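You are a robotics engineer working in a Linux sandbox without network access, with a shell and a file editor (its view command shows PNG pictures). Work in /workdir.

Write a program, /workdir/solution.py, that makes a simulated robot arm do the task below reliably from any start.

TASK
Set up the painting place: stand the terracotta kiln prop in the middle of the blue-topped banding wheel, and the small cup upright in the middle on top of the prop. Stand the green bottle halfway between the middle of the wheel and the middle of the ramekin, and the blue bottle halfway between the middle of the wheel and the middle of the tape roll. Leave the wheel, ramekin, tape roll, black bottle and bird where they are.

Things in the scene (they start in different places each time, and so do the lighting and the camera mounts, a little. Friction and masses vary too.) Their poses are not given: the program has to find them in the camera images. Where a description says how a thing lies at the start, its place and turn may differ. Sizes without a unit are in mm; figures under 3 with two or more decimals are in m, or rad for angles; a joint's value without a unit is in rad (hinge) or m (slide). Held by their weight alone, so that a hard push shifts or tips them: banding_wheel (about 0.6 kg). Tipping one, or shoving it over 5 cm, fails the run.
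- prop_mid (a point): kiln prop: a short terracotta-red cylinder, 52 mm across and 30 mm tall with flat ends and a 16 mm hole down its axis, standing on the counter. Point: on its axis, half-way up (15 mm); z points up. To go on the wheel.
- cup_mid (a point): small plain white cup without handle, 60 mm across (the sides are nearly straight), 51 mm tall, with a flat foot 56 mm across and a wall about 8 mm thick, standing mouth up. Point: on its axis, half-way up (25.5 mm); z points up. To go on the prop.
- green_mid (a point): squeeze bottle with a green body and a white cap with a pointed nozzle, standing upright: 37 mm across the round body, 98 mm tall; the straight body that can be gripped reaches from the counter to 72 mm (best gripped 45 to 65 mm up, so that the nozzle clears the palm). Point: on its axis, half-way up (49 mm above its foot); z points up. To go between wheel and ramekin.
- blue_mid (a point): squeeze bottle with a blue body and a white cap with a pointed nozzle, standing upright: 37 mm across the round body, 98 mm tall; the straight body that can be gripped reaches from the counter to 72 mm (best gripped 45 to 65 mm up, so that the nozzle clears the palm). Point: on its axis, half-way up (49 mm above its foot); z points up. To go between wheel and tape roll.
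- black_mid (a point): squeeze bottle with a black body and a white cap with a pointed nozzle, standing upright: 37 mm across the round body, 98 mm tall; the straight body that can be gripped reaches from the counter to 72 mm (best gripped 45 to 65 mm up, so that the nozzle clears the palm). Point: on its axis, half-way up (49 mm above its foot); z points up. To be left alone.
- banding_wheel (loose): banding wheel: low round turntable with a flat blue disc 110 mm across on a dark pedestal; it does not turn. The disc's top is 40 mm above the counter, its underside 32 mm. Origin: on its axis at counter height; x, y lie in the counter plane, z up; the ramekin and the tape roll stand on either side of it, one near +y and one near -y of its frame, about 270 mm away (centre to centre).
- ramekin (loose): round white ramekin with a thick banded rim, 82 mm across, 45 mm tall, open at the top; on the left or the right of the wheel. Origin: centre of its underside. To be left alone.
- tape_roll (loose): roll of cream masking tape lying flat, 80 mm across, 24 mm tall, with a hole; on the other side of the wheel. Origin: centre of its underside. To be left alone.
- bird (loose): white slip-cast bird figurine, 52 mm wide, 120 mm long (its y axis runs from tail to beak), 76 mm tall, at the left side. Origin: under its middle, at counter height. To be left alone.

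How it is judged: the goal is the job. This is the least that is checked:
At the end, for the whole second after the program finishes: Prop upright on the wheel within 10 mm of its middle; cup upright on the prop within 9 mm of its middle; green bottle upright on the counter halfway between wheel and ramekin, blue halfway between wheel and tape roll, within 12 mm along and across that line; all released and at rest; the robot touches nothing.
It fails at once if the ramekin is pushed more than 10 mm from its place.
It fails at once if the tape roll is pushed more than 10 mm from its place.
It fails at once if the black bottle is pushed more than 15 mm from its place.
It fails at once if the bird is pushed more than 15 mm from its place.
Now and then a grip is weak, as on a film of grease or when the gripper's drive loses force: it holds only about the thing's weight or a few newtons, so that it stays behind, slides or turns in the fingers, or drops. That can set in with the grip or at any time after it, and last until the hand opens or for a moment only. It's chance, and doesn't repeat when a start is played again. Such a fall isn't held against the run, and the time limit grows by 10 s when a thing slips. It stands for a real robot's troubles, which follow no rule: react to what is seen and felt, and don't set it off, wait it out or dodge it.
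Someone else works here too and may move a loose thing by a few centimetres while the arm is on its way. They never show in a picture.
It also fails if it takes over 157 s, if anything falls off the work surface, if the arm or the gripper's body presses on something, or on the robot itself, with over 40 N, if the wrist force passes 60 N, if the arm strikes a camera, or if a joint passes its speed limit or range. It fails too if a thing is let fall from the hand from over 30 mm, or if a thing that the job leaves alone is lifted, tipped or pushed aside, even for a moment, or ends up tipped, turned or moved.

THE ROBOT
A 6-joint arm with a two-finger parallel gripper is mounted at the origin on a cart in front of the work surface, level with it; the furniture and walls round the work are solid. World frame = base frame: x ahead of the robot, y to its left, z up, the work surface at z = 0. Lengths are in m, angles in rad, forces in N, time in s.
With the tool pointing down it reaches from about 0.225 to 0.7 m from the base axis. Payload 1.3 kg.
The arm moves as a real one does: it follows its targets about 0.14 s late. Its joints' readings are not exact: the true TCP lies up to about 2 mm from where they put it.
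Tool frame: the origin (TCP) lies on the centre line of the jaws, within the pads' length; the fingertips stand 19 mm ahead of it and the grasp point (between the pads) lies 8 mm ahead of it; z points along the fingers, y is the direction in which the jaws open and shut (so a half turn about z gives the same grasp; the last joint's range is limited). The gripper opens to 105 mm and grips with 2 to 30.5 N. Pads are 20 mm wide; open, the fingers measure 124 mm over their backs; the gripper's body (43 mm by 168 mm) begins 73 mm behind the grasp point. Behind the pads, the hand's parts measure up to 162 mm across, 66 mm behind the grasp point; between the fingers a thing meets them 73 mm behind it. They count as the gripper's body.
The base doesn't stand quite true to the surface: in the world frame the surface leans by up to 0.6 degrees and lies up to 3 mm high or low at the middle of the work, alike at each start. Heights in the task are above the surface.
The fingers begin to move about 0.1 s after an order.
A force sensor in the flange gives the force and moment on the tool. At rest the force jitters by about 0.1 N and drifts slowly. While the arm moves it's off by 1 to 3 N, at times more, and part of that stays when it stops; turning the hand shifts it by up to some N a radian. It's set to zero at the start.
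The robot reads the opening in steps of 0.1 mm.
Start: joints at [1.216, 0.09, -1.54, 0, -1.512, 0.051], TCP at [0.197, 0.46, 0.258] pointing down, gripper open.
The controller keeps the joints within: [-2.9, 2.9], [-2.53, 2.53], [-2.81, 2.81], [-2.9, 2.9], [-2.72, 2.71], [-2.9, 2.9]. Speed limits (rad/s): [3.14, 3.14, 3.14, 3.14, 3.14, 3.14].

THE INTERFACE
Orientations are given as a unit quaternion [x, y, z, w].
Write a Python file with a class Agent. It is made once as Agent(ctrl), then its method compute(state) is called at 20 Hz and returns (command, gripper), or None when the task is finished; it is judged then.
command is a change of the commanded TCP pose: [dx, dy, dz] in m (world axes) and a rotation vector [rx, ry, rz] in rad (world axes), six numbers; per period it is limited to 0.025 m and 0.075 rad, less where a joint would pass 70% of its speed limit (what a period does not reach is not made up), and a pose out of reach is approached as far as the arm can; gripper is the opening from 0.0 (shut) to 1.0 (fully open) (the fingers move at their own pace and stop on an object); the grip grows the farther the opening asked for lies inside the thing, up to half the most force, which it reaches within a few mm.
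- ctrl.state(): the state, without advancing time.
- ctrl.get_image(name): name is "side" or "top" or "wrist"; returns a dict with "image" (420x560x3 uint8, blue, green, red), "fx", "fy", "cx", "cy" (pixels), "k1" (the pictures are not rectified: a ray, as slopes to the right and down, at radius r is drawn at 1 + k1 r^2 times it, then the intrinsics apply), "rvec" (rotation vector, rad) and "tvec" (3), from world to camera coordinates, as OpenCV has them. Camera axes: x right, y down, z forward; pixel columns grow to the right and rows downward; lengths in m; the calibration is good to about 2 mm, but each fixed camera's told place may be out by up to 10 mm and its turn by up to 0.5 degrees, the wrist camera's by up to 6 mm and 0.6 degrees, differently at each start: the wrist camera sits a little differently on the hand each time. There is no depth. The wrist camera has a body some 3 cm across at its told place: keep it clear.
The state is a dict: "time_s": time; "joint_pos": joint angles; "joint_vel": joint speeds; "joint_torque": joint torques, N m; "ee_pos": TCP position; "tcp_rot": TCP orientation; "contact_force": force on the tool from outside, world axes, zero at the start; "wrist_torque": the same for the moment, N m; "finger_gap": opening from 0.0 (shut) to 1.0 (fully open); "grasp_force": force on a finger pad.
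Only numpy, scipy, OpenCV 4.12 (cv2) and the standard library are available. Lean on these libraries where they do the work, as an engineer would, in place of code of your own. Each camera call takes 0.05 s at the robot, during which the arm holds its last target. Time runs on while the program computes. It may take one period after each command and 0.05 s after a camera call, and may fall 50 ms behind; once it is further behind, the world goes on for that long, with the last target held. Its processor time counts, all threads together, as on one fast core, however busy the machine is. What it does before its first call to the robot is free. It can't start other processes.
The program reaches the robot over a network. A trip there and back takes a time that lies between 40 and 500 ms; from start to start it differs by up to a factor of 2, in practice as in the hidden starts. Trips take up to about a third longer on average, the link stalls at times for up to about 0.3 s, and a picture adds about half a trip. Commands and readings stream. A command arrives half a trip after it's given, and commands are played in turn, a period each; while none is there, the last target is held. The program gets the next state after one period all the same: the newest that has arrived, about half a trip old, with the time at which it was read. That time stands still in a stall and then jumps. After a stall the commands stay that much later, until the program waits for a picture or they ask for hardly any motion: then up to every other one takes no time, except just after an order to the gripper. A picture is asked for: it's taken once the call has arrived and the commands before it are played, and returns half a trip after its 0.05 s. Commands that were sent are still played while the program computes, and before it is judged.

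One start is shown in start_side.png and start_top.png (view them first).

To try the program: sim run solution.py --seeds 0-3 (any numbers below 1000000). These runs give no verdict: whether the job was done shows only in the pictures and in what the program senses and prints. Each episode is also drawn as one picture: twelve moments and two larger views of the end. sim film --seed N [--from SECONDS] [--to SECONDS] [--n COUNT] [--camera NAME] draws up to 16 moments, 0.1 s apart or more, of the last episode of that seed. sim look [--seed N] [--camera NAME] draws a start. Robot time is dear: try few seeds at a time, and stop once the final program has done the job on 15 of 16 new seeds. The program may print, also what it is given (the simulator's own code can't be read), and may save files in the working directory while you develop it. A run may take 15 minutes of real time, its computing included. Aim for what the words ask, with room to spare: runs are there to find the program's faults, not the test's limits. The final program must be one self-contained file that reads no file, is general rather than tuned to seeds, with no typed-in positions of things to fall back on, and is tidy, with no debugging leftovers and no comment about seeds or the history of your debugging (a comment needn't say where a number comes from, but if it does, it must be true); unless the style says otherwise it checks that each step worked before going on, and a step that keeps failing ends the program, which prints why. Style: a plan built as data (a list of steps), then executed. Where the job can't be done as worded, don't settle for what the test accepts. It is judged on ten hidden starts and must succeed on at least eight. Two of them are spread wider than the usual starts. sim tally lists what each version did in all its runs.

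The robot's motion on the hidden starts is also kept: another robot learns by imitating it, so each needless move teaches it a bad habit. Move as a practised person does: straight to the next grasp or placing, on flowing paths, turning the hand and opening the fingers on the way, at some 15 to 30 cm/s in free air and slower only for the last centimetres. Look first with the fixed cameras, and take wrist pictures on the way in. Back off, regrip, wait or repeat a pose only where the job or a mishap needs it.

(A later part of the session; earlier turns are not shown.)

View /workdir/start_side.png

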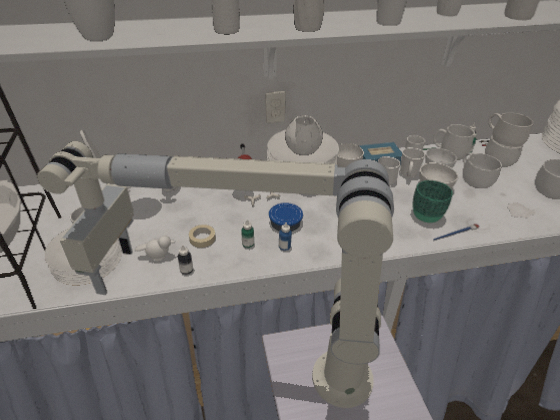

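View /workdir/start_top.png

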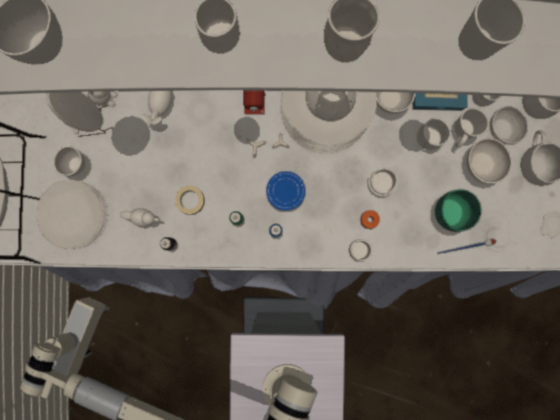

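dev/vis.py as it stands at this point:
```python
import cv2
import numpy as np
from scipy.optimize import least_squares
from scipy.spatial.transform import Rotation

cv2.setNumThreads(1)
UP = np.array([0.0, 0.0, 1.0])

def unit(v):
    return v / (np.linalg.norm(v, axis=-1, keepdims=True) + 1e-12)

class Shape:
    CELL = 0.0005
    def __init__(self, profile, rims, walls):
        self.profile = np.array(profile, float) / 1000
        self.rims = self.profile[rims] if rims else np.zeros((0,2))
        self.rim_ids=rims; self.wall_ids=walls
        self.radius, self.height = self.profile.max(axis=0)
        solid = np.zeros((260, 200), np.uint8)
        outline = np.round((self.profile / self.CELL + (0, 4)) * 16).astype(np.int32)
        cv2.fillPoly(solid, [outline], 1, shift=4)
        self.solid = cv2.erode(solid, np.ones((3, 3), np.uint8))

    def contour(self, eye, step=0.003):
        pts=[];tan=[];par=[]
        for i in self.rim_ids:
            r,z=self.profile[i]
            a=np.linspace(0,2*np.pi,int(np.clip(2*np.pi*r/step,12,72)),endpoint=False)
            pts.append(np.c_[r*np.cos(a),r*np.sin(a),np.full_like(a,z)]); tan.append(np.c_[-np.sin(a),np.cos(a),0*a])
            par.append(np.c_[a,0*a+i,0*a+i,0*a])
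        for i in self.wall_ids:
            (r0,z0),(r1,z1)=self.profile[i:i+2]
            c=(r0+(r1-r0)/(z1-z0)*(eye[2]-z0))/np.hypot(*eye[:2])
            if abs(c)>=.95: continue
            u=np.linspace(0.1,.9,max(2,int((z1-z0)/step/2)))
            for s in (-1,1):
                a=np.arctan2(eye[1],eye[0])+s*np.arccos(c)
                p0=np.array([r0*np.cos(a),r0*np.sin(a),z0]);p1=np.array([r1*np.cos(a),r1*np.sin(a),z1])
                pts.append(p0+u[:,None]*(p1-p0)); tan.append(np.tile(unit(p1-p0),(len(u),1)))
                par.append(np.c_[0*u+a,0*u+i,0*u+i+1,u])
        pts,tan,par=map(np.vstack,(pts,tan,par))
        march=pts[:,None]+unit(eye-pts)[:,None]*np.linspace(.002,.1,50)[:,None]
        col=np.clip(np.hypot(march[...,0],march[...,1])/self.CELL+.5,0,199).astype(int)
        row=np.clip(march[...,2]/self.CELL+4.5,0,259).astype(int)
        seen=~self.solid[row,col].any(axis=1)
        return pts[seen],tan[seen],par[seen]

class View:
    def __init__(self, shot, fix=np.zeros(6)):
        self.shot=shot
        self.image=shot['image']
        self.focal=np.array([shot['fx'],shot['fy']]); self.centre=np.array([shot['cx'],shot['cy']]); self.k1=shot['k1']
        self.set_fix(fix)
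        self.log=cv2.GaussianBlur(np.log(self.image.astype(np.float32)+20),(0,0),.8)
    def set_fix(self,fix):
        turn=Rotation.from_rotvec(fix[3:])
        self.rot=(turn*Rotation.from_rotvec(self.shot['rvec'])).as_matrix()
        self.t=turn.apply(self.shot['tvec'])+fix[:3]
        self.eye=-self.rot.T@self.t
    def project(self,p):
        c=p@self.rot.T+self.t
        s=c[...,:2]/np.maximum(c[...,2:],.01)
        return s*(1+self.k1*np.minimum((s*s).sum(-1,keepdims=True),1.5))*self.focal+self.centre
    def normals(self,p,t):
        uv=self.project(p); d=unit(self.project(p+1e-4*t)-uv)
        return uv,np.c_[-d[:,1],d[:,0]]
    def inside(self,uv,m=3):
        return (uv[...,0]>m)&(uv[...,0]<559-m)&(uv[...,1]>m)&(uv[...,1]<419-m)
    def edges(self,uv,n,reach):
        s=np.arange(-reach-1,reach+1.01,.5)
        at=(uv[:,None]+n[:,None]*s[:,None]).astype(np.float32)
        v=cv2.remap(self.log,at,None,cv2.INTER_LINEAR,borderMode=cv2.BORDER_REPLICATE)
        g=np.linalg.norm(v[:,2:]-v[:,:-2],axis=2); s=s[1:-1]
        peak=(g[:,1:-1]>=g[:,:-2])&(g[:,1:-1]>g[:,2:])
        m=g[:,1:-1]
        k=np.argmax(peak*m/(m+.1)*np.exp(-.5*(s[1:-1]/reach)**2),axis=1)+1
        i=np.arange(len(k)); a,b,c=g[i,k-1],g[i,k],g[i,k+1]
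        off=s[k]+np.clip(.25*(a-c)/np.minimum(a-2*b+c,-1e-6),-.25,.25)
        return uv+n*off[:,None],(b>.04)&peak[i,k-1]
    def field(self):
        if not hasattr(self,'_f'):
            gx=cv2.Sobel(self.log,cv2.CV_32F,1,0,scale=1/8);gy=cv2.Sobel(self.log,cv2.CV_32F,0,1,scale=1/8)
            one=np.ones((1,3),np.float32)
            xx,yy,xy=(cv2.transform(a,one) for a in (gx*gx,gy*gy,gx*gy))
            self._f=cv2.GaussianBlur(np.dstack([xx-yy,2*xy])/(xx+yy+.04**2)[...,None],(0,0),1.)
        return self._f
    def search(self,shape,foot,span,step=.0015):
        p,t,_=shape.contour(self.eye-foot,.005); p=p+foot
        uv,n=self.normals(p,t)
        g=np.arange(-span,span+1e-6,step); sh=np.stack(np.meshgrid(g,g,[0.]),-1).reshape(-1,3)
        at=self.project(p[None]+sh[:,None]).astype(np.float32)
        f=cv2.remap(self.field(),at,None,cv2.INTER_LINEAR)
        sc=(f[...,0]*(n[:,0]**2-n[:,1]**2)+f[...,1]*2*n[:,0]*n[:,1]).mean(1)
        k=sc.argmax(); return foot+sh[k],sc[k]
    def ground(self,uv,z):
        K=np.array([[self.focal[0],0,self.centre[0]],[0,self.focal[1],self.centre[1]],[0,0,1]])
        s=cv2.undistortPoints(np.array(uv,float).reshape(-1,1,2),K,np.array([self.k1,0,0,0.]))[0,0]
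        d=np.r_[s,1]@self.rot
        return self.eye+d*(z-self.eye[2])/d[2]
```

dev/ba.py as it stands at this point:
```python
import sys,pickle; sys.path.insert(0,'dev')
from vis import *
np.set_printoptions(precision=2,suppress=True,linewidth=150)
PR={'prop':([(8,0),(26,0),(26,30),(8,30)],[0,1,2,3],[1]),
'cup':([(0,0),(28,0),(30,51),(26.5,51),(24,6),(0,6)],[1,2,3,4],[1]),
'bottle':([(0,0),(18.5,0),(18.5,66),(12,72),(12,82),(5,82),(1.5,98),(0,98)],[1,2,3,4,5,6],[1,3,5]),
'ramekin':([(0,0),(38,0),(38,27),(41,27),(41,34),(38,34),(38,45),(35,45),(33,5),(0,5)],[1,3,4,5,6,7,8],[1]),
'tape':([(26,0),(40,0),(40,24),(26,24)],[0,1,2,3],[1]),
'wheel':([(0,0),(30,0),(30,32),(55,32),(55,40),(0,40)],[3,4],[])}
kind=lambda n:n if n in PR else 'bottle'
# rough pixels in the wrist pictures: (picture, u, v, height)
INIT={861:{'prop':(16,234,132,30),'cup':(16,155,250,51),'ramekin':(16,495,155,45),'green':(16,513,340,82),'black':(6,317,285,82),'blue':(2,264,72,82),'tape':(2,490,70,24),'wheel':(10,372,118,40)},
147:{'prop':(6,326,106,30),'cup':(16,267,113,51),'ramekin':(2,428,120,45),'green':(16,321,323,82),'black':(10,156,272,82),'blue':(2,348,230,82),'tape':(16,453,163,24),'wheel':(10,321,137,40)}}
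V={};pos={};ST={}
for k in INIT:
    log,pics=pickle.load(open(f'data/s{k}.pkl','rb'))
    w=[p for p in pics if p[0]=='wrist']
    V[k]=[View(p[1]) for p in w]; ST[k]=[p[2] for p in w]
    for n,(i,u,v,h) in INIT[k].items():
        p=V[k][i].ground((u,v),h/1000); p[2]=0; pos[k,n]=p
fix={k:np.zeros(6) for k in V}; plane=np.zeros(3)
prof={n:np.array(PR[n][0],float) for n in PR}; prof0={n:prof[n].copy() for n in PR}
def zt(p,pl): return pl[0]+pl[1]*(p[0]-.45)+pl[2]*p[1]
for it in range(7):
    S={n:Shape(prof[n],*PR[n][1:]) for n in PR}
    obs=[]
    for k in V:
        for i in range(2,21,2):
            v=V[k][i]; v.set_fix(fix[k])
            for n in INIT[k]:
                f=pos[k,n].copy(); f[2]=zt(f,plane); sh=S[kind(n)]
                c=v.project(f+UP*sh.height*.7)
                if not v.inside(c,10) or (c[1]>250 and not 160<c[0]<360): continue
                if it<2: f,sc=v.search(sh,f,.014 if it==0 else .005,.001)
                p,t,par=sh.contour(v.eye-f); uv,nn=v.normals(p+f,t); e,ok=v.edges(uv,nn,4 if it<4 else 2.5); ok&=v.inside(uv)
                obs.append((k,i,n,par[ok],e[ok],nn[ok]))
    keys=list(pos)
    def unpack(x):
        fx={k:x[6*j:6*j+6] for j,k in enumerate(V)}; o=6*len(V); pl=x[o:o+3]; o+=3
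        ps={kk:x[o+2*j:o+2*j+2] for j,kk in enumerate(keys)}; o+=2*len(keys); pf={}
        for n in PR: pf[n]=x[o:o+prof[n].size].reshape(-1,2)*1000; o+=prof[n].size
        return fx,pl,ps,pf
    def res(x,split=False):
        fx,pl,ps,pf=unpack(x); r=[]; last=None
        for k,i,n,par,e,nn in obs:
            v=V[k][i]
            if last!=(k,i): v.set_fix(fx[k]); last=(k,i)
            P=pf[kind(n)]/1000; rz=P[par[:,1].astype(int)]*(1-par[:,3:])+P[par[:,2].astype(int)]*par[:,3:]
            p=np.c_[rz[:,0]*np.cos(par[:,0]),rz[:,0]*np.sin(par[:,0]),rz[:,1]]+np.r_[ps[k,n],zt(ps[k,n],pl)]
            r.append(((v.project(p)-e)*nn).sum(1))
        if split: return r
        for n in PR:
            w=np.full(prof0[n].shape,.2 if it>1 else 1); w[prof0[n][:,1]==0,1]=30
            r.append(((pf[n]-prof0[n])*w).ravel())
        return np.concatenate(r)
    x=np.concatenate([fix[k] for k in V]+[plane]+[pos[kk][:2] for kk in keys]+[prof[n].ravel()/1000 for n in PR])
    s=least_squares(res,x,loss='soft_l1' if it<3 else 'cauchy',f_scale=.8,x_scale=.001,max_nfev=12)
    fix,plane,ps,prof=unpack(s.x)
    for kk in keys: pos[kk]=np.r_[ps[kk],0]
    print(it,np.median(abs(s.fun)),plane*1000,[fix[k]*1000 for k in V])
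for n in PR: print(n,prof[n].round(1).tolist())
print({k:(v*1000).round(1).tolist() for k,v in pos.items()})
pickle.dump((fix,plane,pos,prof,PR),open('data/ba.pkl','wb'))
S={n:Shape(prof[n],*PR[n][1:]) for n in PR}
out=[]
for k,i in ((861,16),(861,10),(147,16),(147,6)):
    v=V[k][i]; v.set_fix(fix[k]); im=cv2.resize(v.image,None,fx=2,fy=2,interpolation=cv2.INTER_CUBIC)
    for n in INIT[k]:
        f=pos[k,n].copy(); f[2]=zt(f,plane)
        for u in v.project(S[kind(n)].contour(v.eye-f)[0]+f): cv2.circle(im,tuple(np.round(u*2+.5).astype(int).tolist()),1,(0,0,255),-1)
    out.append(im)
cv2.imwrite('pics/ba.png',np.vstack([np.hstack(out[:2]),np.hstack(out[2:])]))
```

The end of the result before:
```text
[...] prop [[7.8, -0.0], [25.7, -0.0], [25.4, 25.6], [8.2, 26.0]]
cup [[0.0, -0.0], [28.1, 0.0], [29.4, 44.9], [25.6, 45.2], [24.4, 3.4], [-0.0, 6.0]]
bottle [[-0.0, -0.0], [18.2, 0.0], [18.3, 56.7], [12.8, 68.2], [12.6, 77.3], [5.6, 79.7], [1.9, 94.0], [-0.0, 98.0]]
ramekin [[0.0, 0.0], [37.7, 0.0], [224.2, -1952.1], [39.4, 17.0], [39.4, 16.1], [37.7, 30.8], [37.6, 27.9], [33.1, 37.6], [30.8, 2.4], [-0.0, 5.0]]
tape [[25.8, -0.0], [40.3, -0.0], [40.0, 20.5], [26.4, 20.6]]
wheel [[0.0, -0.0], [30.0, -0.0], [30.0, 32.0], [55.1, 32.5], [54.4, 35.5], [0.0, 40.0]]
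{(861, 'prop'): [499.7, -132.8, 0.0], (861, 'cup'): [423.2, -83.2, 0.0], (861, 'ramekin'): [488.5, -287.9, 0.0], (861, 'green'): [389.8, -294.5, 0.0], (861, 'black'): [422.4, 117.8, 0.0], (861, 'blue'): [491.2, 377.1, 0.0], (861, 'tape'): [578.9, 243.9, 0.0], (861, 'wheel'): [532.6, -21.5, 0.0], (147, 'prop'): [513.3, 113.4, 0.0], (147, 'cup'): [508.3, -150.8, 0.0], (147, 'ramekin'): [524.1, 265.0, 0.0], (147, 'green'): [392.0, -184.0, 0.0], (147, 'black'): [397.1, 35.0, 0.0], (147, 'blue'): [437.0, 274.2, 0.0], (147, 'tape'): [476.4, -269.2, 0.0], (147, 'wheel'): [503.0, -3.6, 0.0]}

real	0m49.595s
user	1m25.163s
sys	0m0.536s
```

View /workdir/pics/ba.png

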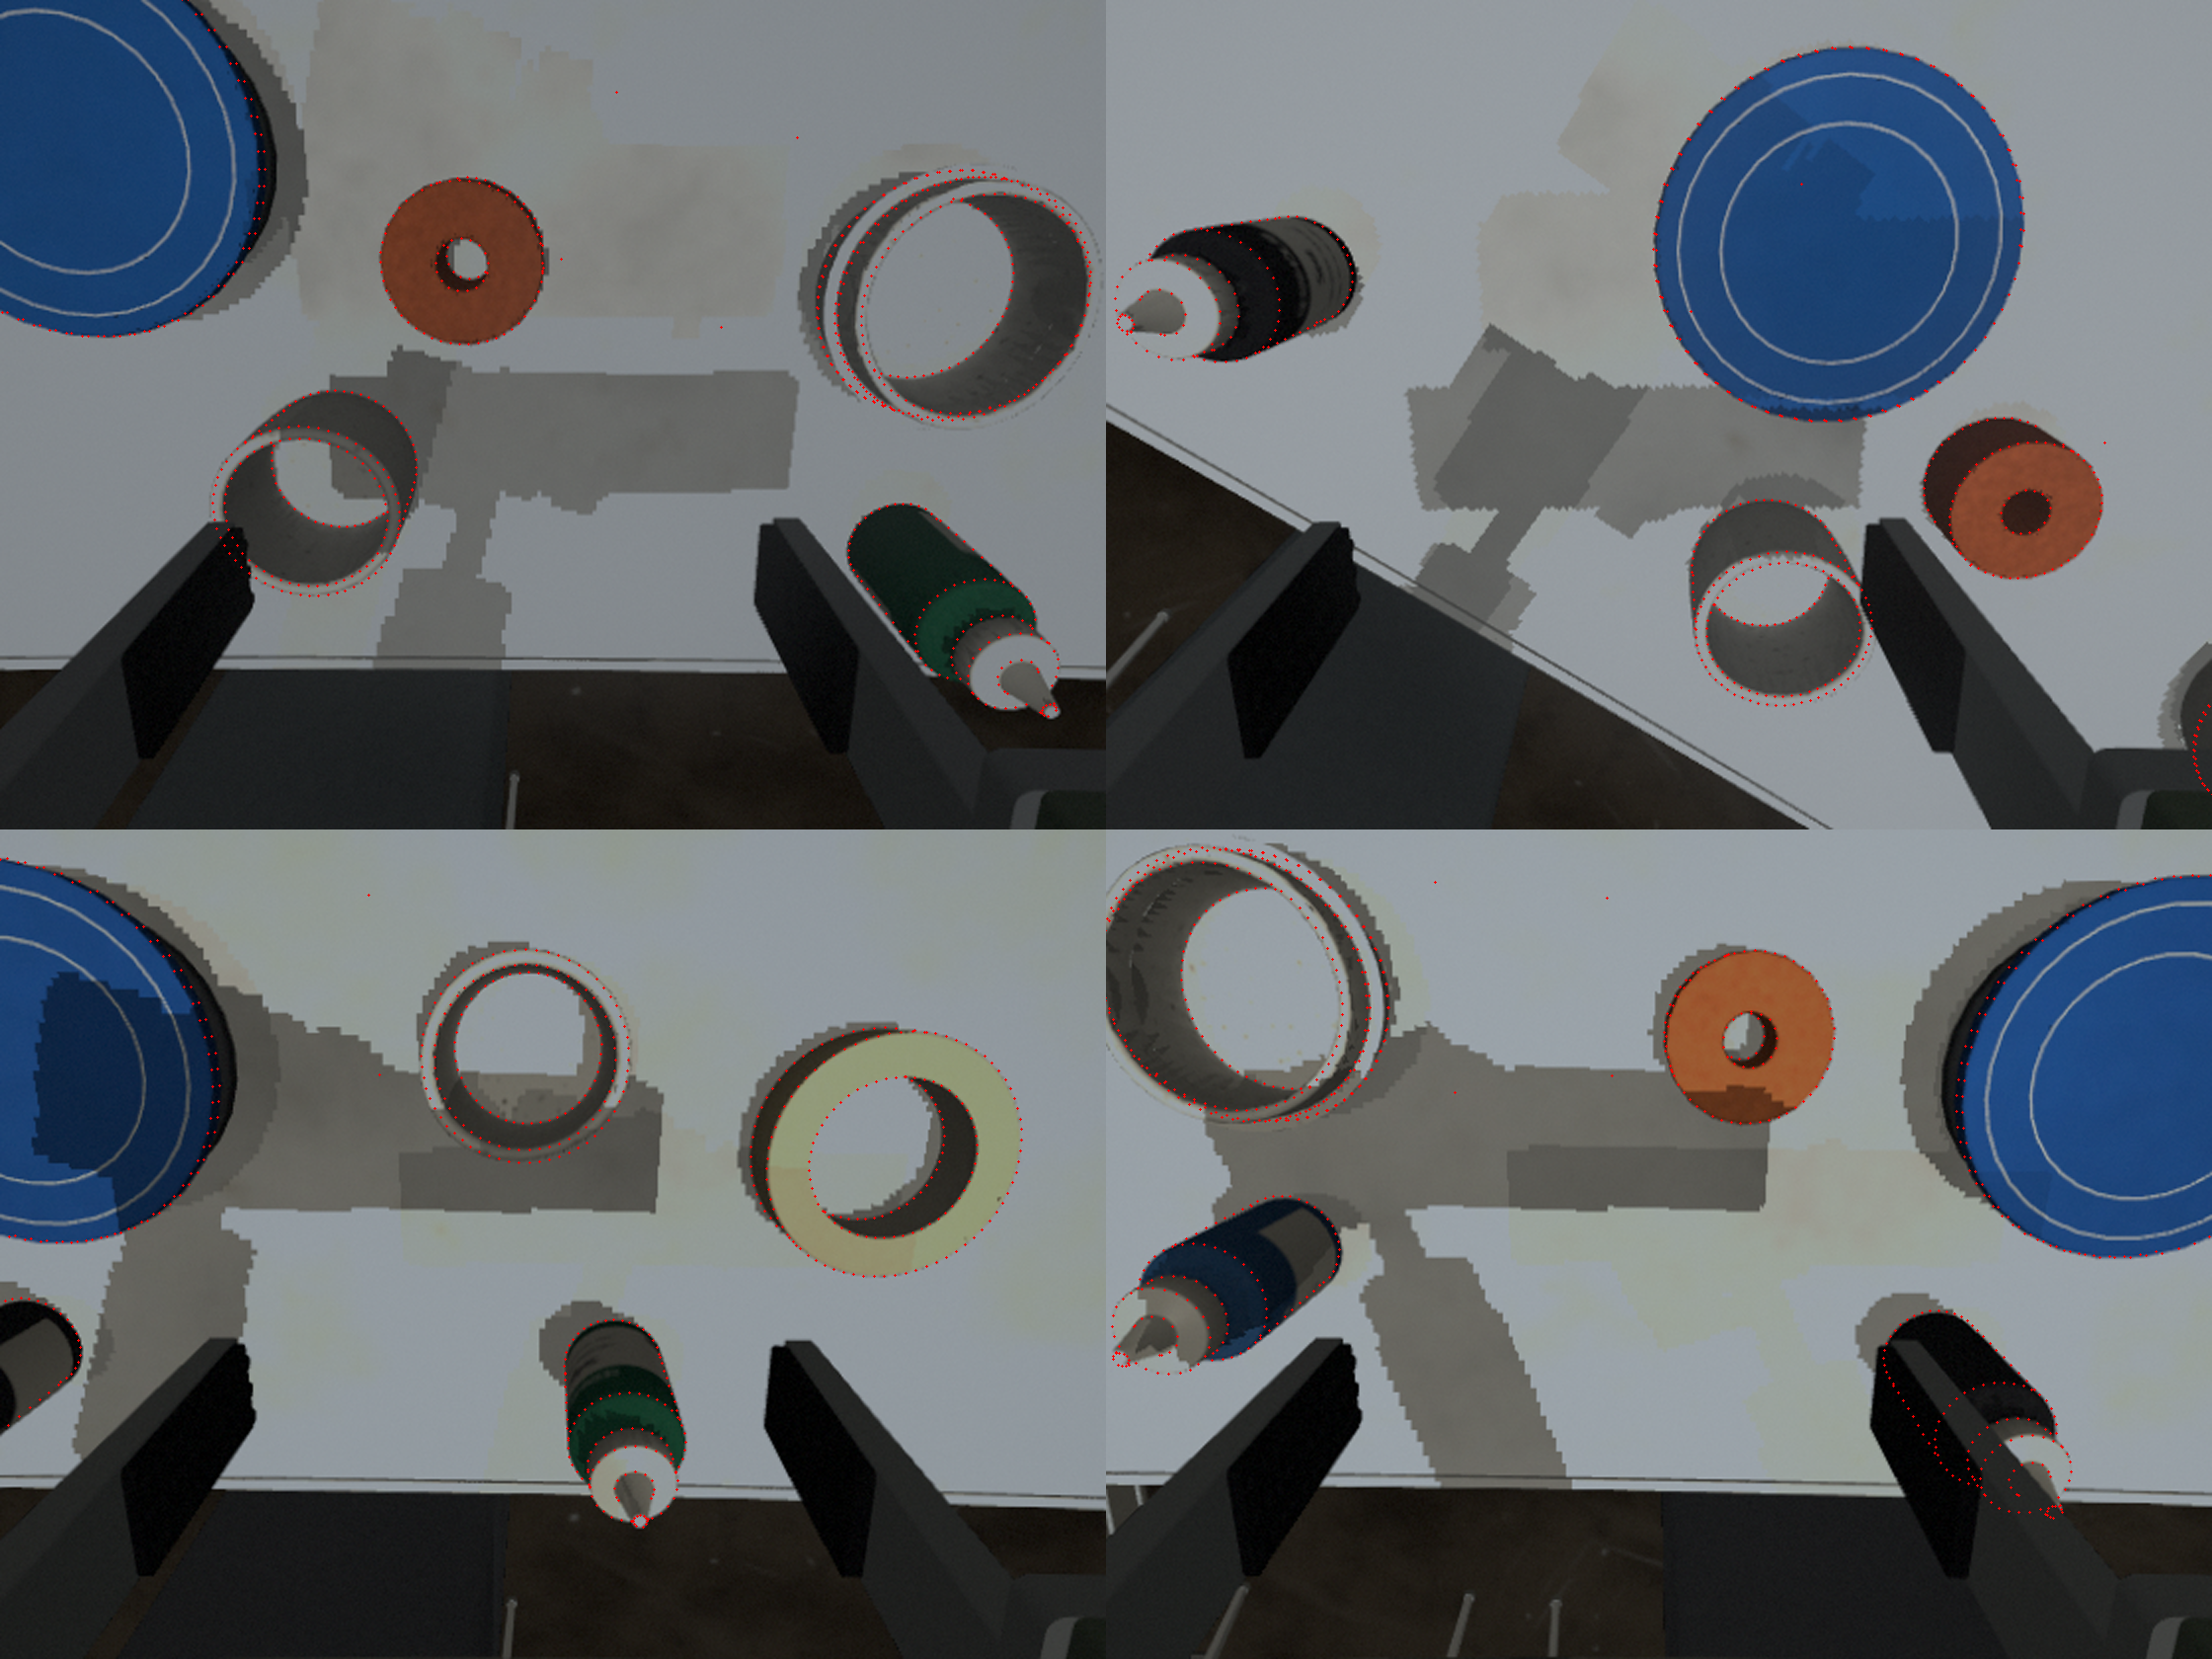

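```bash
cd /workdir; python3 - <<'E'
import re
s=open('dev/vis.py').read()
s=s.replace("self.log=cv2.GaussianBlur(np.log(self.image.astype(np.float32)+20),(0,0),.8)","self.soft=cv2.GaussianBlur(self.image.astype(np.float32),(0,0),.8); self.log=np.log(self.soft+20)")
s=s.replace("v=cv2.remap(self.log,at","v=cv2.remap(self.soft,at")
s=s.replace("axis=2); s=s[1:-1]","axis=2)/(v.mean(axis=(1,2))[:,None]+20); s=s[1:-1]")
open('dev/vis.py','w').write(s)
s=open('dev/ba.py').read()
s=s.replace("'ramekin':([(0,0),(38,0),(38,27),(41,27),(41,34),(38,34),(38,45),(35,45),(33,5),(0,5)],[1,3,4,5,6,7,8],[1])","'ramekin':([(0,0),(37.5,0),(41,33),(37.5,33),(37.5,44),(33.5,44),(31,6),(0,6)],[1,2,3,4,5,6],[1])")
s=s.replace("(18.5,66),(12,72),(12,82),(5,82),(1.5,98)","(18.5,61),(12.7,72),(12.7,82),(5.5,82),(1.8,98)")
s=s.replace("def zt(","""pad=np.array([10,19,-18,2.5,0.]); pad0=pad.copy()
def padpts(pad,gap):
    w,z1,z0,t,y0=pad/1000; P=[];T=[];u=np.linspace(.12,.88,10)[:,None]
    for s in (-1,1):
        f=s*(gap/2+y0); b=s*(gap/2+y0+t)
        for a,c in (((w,b,z0),(w,b,z1)),((w,b,z0),(-w,b,z0)),((-w,f,z0),(-w,f,z1)),((w,f,z1),(-w,f,z1))):
            a=np.array(a);c=np.array(c);P.append(a+u*(c-a));T.append(np.tile(unit(c-a),(10,1)))
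    return np.vstack(P),np.vstack(T)
def padw(pad,k,i):
    st=ST[k][i]; P,T=padpts(pad,st['finger_gap']*.105); r=Rotation.from_quat(st['tcp_rot']); return r.apply(P)+st['ee_pos'],r.apply(T)
def zt(""")
s=s.replace("    keys=list(pos)","""    pobs=[]
    for k in V:
        for i in (0,4,6,12,16,21,22,23):
            v=V[k][i]; v.set_fix(fix[k]); uv,nn=v.normals(*padw(pad,k,i)); e,ok=v.edges(uv,nn,8 if it<3 else 3); pobs.append((k,i,e,nn,ok))
    keys=list(pos)""")
s=s.replace("        if split: return r","""        pd=x[-5:]*1000
        for k,i,e,nn,ok in pobs:
            v=V[k][i]; v.set_fix(fx[k]); r.append(((v.project(padw(pd,k,i)[0])-e)*nn).sum(1)[ok])
        r=np.concatenate(r); r=[r/(1+(r/.8)**2)**(.25 if it<3 else .4)]
        r.append((pd-pad0)*(30,30,.05,.3,.3)); r+= [fx[k][:3]*300 for k in V]""")
s=s.replace("=30\n","=.3; w[np.isclose(prof0[n][:,1],prof0[n][:,1].max()),1]=3\n")
s=s.replace("for n in PR])\n    s=least_squares(res,x,loss='soft_l1' if it<3 else 'cauchy',f_scale=.8,","for n in PR]+[pad/1000])\n    s=least_squares(res,x,")
s=s.replace("unpack(s.x)","unpack(s.x); pad=s.x[-5:]*1000; print(pad)")
s=s.replace("    out.append(im)","    for u in v.project(padw(pad,k,i)[0]): cv2.circle(im,tuple(np.round(u*2+.5).astype(int).tolist()),1,(0,255,0),-1)\n    out.append(im)")
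s=s.replace("(861,16),(861,10),(147,16),(147,6)","(861,16),(147,6)").replace("np.vstack([np.hstack(out[:2]),np.hstack(out[2:])])","np.vstack(out)")
open('dev/ba.py','w').write(s)
E
time python3 dev/ba.py
```

View /workdir/pics/ba.png

```text
[  9.89  19.   -21.2    2.27   0.67]
0 0.44982381419668926 [-1.32 -7.2  -0.51] [array([ 0.22, -1.12,  3.71,  0.57, -3.75,  5.24]), array([ 1.12, -3.38,  1.09,  2.36, -0.27, 15.83])]
[  9.86  19.   -23.79   2.24   0.53]
1 0.41753906921158285 [  1.13 -44.68   3.65] [array([ 0.06, -1.46,  2.93, -0.45, -3.36,  3.97]), array([ 1.44, -4.06,  1.32,  0.8 , -1.91, 14.08])]
[  9.87  19.   -26.79   2.18   0.42]
2 0.35752566118557183 [-1.48 -0.06 -1.21] [array([-0.11, -2.28,  3.47, -3.39, -3.01,  2.99]), array([ 1.6 , -4.13,  0.54,  0.05, -2.53, 14.11])]
[  9.93  19.   -27.18   2.16   0.43]
3 0.31374892100150076 [-1.15  5.41 -2.11] [array([-0.16, -2.63,  3.81, -4.37, -2.7 ,  3.01]), array([ 1.68, -4.44,  0.88, -0.51, -2.79, 14.88])]
[  9.93  19.   -27.16   2.16   0.41]
4 0.3082813975167952 [-1.25  8.64 -2.58] [array([-0.19, -2.64,  3.75, -4.44, -2.49,  2.89]), array([ 1.71, -4.44,  0.83, -0.52, -2.95, 14.96])]
[  9.93  19.   -27.16   2.17   0.4 ]
5 0.30377350794453534 [-1.24  8.78 -2.55] [array([-0.2 , -2.64,  3.75, -4.38, -2.4 ,  2.91]), array([ 1.71, -4.46,  0.84, -0.65, -2.94, 15.07])]
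[  9.93  19.   -27.18   2.16   0.41]
6 0.306203288073459 [-1.2   8.06 -2.5 ] [array([-0.23, -2.67,  3.78, -4.62, -2.18,  2.92]), array([ 1.72, -4.46,  0.86, -0.61, -2.95, 15.03])]
prop [[8.0, 2.3], [25.8, 3.3], [25.4, 29.8], [8.3, 30.0]]
cup [[0.0, 0.0], [28.0, -0.0], [30.0, 51.0], [26.5, 51.0], [24.0, 6.0], [-0.0, 6.0]]
bottle [[0.0, 0.0], [18.5, -0.0], [18.5, 61.0], [12.7, 72.0], [12.7, 82.0], [5.5, 82.0], [1.8, 98.0], [0.0, 98.0]]
ramekin [[0.0, -0.0], [33.5, -0.0], [39.8, 25.9], [37.2, 31.0], [36.1, 44.1], [32.9, 43.8], [30.8, 6.1], [-0.0, 6.0]]
tape [[26.2, 1.0], [40.0, 1.4], [40.0, 24.1], [26.5, 24.1]]
wheel [[0.0, 0.0], [30.0, 0.0], [30.0, 32.0], [55.0, 32.0], [55.0, 40.0], [-0.0, 40.0]]
{(861, 'prop'): [499.6, -132.9, 0.0], (861, 'cup'): [32988328347955.6, 33168237197413.2, 0.0], (861, 'ramekin'): [488.3, -288.0, 0.0], (861, 'green'): [4235726424482.6, 11569823332766.8, 0.0], (861, 'black'): [-44045316837865.0, -35119293087106.5, 0.0], (861, 'blue'): [-21720119352363.4, 29728194143130.4, 0.0], (861, 'tape'): [579.0, 243.5, 0.0], (861, 'wheel'): [-70328591560415.6, 87170819104629.4, 0.0], (147, 'prop'): [513.1, 113.1, 0.0], (147, 'cup'): [-2328147133911.2, 17334407182693.9, 0.0], (147, 'ramekin'): [523.8, 264.9, 0.0], (147, 'green'): [9333172521554.4, -13637773949770.0, 0.0], (147, 'black'): [-20997147581273.6, -8873741656756.3, 0.0], (147, 'blue'): [26400237077948.8, -588049013765.7, 0.0], (147, 'tape'): [476.1, -269.4, 0.0], (147, 'wheel'): [-15966965055868.5, -22470784467581.7, 0.0]}
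Traceback (most recent call last):
  File "/workdir/dev/ba.py", line 88, in <module>
    for u in v.project(S[kind(n)].contour(v.eye-f)[0]+f): cv2.circle(im,tuple(np.round(u*2+.5).astype(int).tolist()),1,(0,0,255),-1)
                                                          ~~~~~~~~~~^^^^^^^^^^^^^^^^^^^^^^^^^^^^^^^^^^^^^^^^^^^^^^^^^^^^^^^^^^^^^^^^
cv2.error: OpenCV(4.12.0) :-1: error: (-5:Bad argument) in function 'circle'
> Overload resolution failed:
>  - Can't parse 'center'. Sequence item with index 0 has a wrong type
>  - Can't parse 'center'. Sequence item with index 0 has a wrong type


real	1m24.516s
user	2m12.105s
sys	0m0.479s
```

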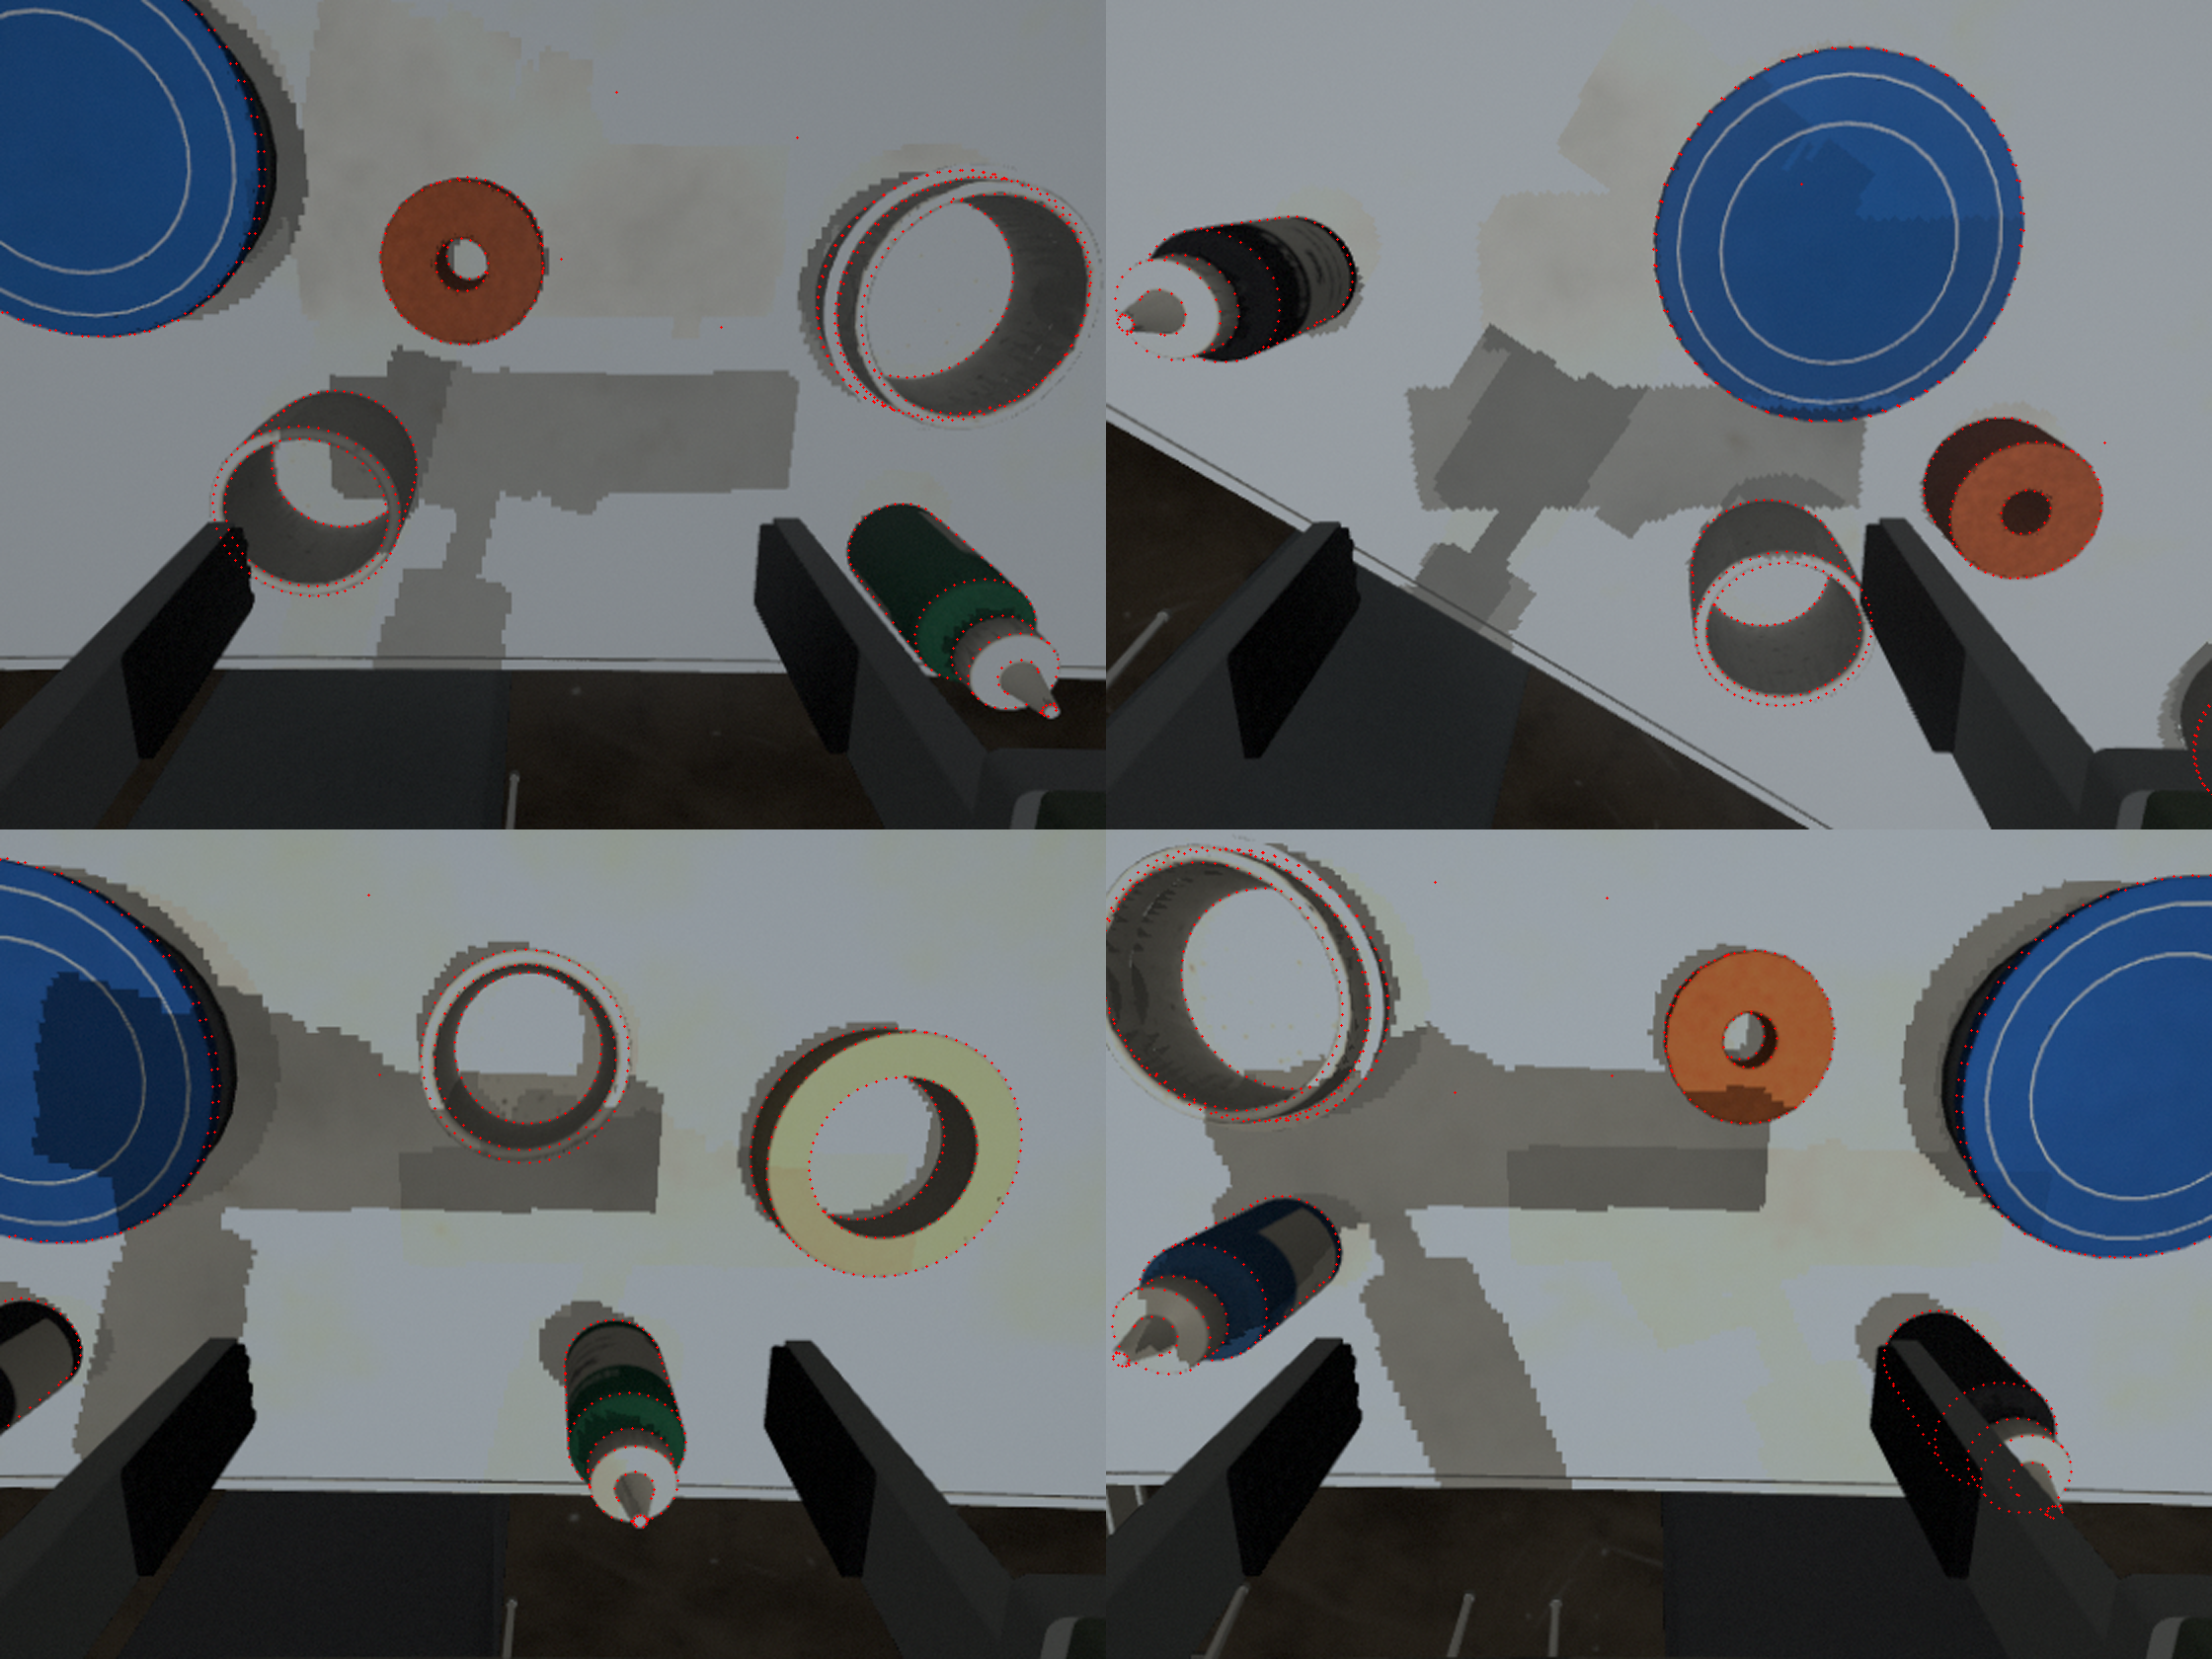

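```bash
cd /workdir; python3 - <<'E'
s=open('dev/ba.py').read()
s=s.replace("[10,19,-18,2.5,0.]","[10,19,-27,2.2,0.4]")
s=s.replace("r.append((pd-pad0)","r.append((x-x0)*300); r.append((pd-pad0)")
s=s.replace("    s=least_squares(res,x,","    x0=x.copy(); s=least_squares(res,x,").replace("max_nfev=12","max_nfev=6").replace("range(7)","range(9)")
s=s.replace("(0,0),(37.5,0),(41,33),(37.5,33),(37.5,44),(33.5,44)","(0,0),(36,0),(40.5,28),(37.3,30),(36.5,44),(33,44)")
open('dev/ba.py','w').write(s)
E
time OMP_NUM_THREADS=1 python3 dev/ba.py
```

View /workdir/pics/ba.png

```text
[  9.9   19.   -26.96   2.1    0.66]
0 0.4972972388726028 [-1.02 -6.91 -0.7 ] [array([-0.11, -1.56,  3.84, -0.23, -2.7 ,  4.19]), array([ 1.44, -3.56,  0.94,  1.75, -1.36, 15.74])]
[  9.89  19.   -27.05   2.13   0.6 ]
1 0.3824734936923392 [-0.98 -6.28 -0.74] [array([-0.19, -1.84,  3.97, -1.34, -2.28,  3.83]), array([ 1.43, -3.78,  1.05,  1.52, -1.09, 15.48])]
[  9.89  19.   -27.03   2.13   0.6 ]
2 0.3840445832620919 [-1.21 -3.76 -1.07] [array([-0.21, -1.87,  3.98, -1.66, -2.16,  3.83]), array([ 1.42, -3.74,  1.03,  1.63, -1.09, 15.4 ])]
[  9.96  19.   -27.61   2.06   0.69]
3 0.3534745588607966 [-0.52 -2.15 -1.41] [array([-0.19, -2.06,  4.55, -1.62, -2.24,  3.91]), array([ 1.47, -3.99,  1.61,  1.54, -1.33, 15.41])]
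[  9.95  19.   -27.84   2.05   0.67]
4 0.34170643473930334 [-0.24 -1.01 -1.47] [array([-0.2 , -2.13,  4.72, -1.67, -2.19,  3.72]), array([ 1.5 , -4.05,  1.79,  1.59, -1.44, 15.43])]
[  9.96  19.   -27.9    2.05   0.67]
5 0.34089849293366714 [-0.14 -0.54 -1.53] [array([-0.22, -2.15,  4.79, -1.7 , -2.09,  3.64]), array([ 1.51, -4.06,  1.84,  1.64, -1.5 , 15.49])]
[  9.95  19.   -27.93   2.06   0.66]
6 0.33840511831732684 [-0.12  0.1  -1.64] [array([-0.24, -2.18,  4.8 , -1.79, -1.98,  3.5 ]), array([ 1.52, -4.08,  1.86,  1.59, -1.57, 15.48])]
[  9.95  19.   -27.95   2.06   0.66]
7 0.33754044835805225 [-0.11  0.16 -1.65] [array([-0.24, -2.2 ,  4.81, -1.83, -1.95,  3.49]), array([ 1.53, -4.09,  1.87,  1.59, -1.59, 15.48])]
[  9.95  19.   -27.92   2.06   0.66]
8 0.3399902420800012 [-0.15  0.35 -1.69] [array([-0.24, -2.19,  4.79, -1.84, -1.91,  3.61]), array([ 1.53, -4.1 ,  1.84,  1.54, -1.61, 15.5 ])]
prop [[7.8, 3.0], [25.8, 3.8], [25.4, 30.0], [8.3, 30.1]]
cup [[-0.0, -0.0], [29.2, 8.5], [29.3, 50.3], [25.6, 50.2], [24.3, 7.7], [0.0, 6.0]]
bottle [[-0.0, 0.0], [18.5, 5.9], [18.3, 61.7], [12.6, 72.8], [12.5, 81.9], [5.6, 84.2], [1.9, 98.4], [0.0, 98.0]]
ramekin [[-0.0, 0.0], [33.8, 1.2], [39.7, 25.6], [37.1, 30.6], [36.2, 44.2], [32.9, 43.9], [30.8, 6.4], [-0.0, 6.0]]
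tape [[26.2, 1.3], [40.2, 2.5], [40.0, 24.3], [26.5, 24.3]]
wheel [[-0.0, -0.0], [30.0, 0.0], [30.0, 32.0], [54.8, 34.2], [54.5, 39.9], [-0.0, 40.0]]
{(861, 'prop'): [499.7, -132.8, 0.0], (861, 'cup'): [423.3, -83.3, 0.0], (861, 'ramekin'): [488.4, -287.9, 0.0], (861, 'green'): [389.8, -294.4, 0.0], (861, 'black'): [422.2, 117.8, 0.0], (861, 'blue'): [491.0, 377.1, 0.0], (861, 'tape'): [579.0, 243.5, 0.0], (861, 'wheel'): [532.4, -21.4, 0.0], (147, 'prop'): [513.1, 113.3, 0.0], (147, 'cup'): [508.2, -150.8, 0.0], (147, 'ramekin'): [523.7, 265.1, 0.0], (147, 'green'): [392.0, -183.9, 0.0], (147, 'black'): [396.9, 35.1, 0.0], (147, 'blue'): [436.9, 274.4, 0.0], (147, 'tape'): [476.2, -269.2, 0.0], (147, 'wheel'): [502.9, -3.4, 0.0]}

real	1m22.079s
user	1m21.219s
sys	0m0.659s
```

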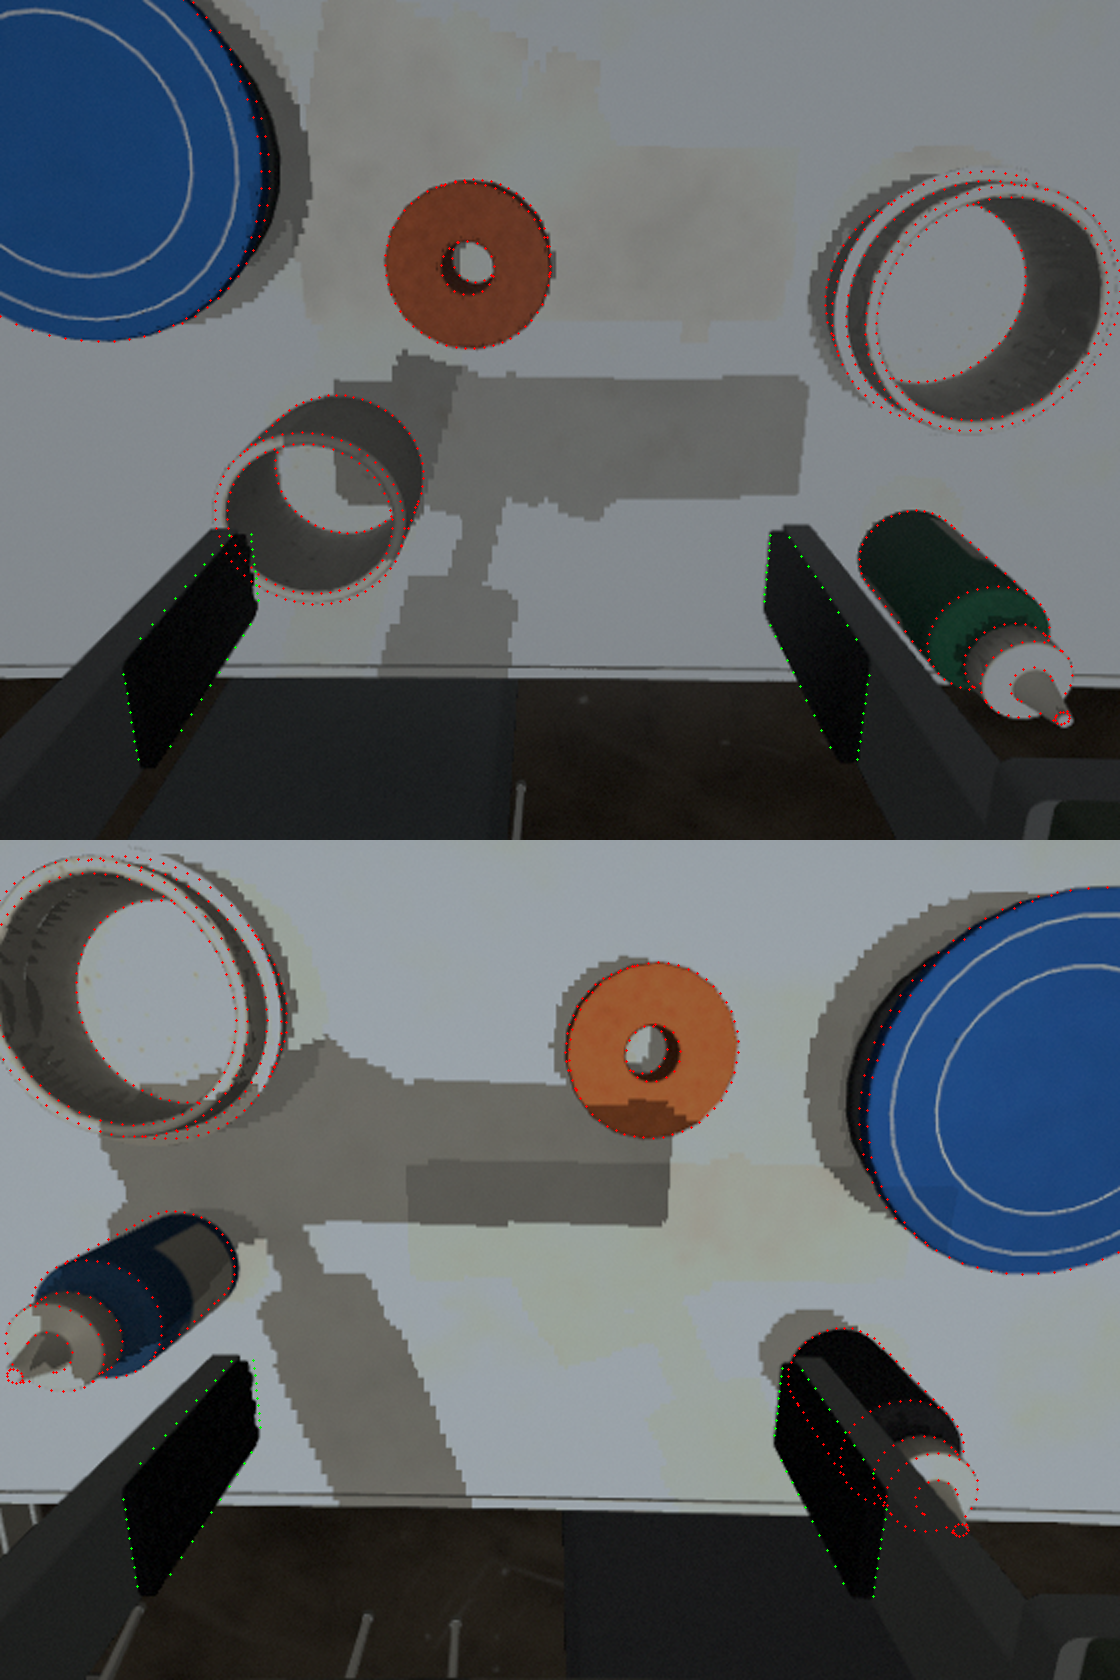

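```bash
cd /workdir; mkdir -p looks; for i in $(seq 5 20); do cp pics/look_$i.png looks/top_$((i-3)).png; done
for s in $(seq 18 71); do f=$(sim look --seed $s --camera top | awk '{print $2}'); mv $f looks/top_$s.png; done
for s in $(seq 0 23); do f=$(sim look --seed $s --camera wrist | awk '{print $2}'); mv $f looks/wrist_$s.png; done
cat > dev/m4.py <<'E'
import cv2,numpy as np
ims=[cv2.imread(f'looks/top_{i}.png') for i in (2,3,4,5,7,11,15,17)]
ims=[cv2.resize(i[150:260,90:200],None,fx=4,fy=4,interpolation=cv2.INTER_CUBIC) for i in ims]
cv2.imwrite('pics/z.png',np.vstack([np.hstack(ims[:4]),np.hstack(ims[4:])]))
E
python3 dev/m4.py
```

View /workdir/pics/z.png

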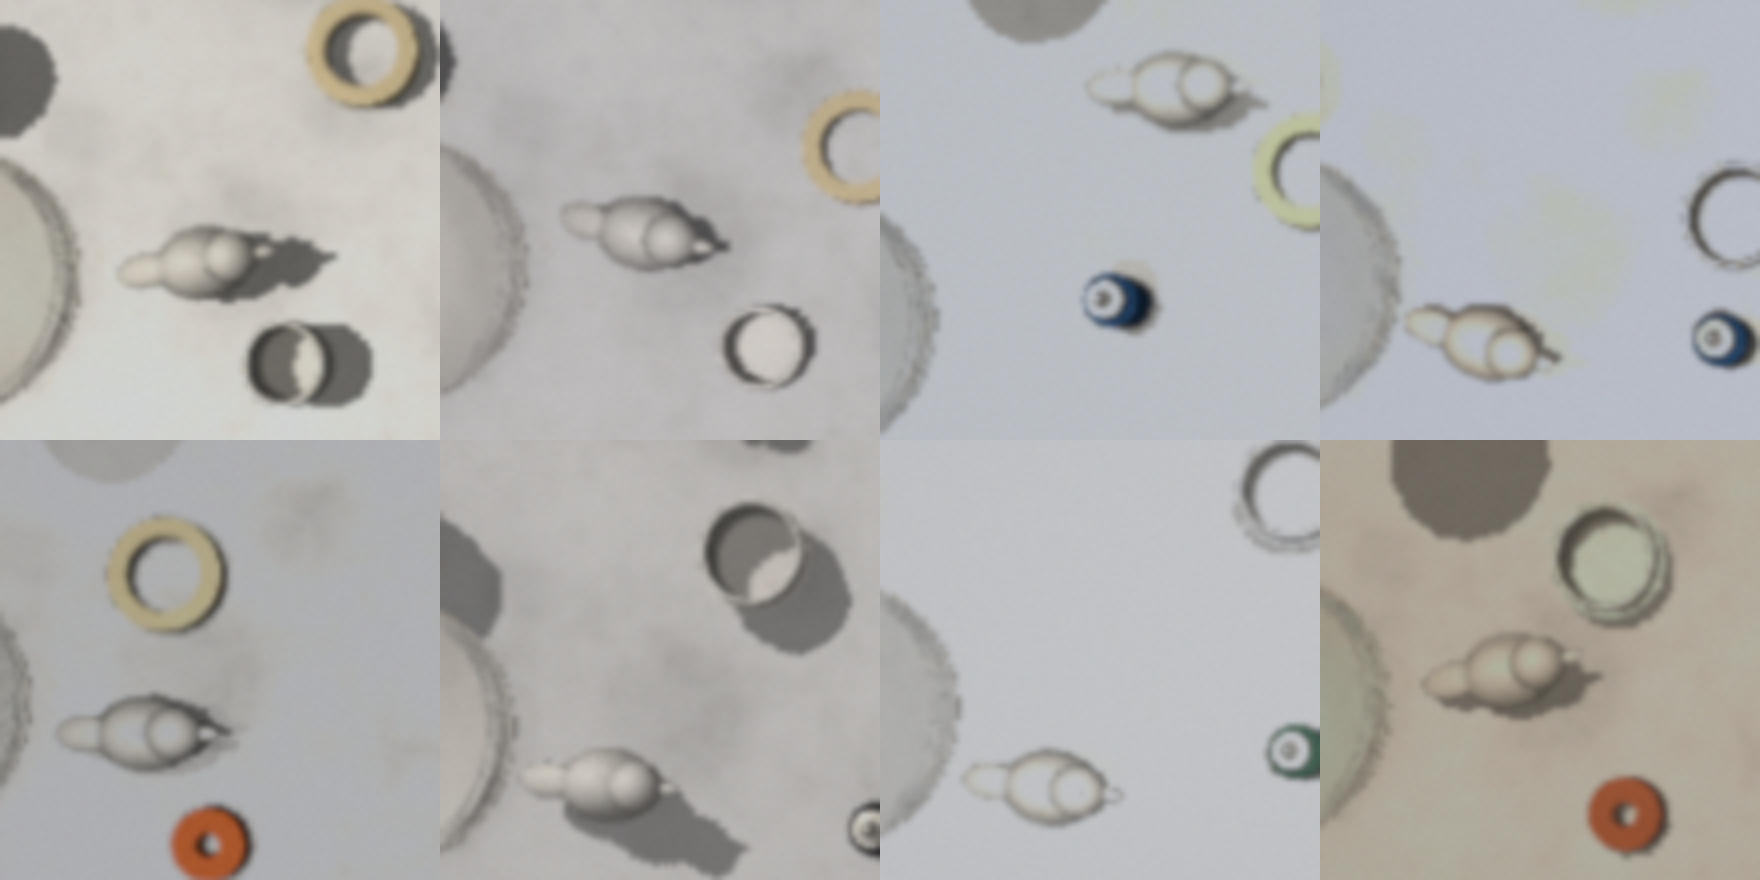

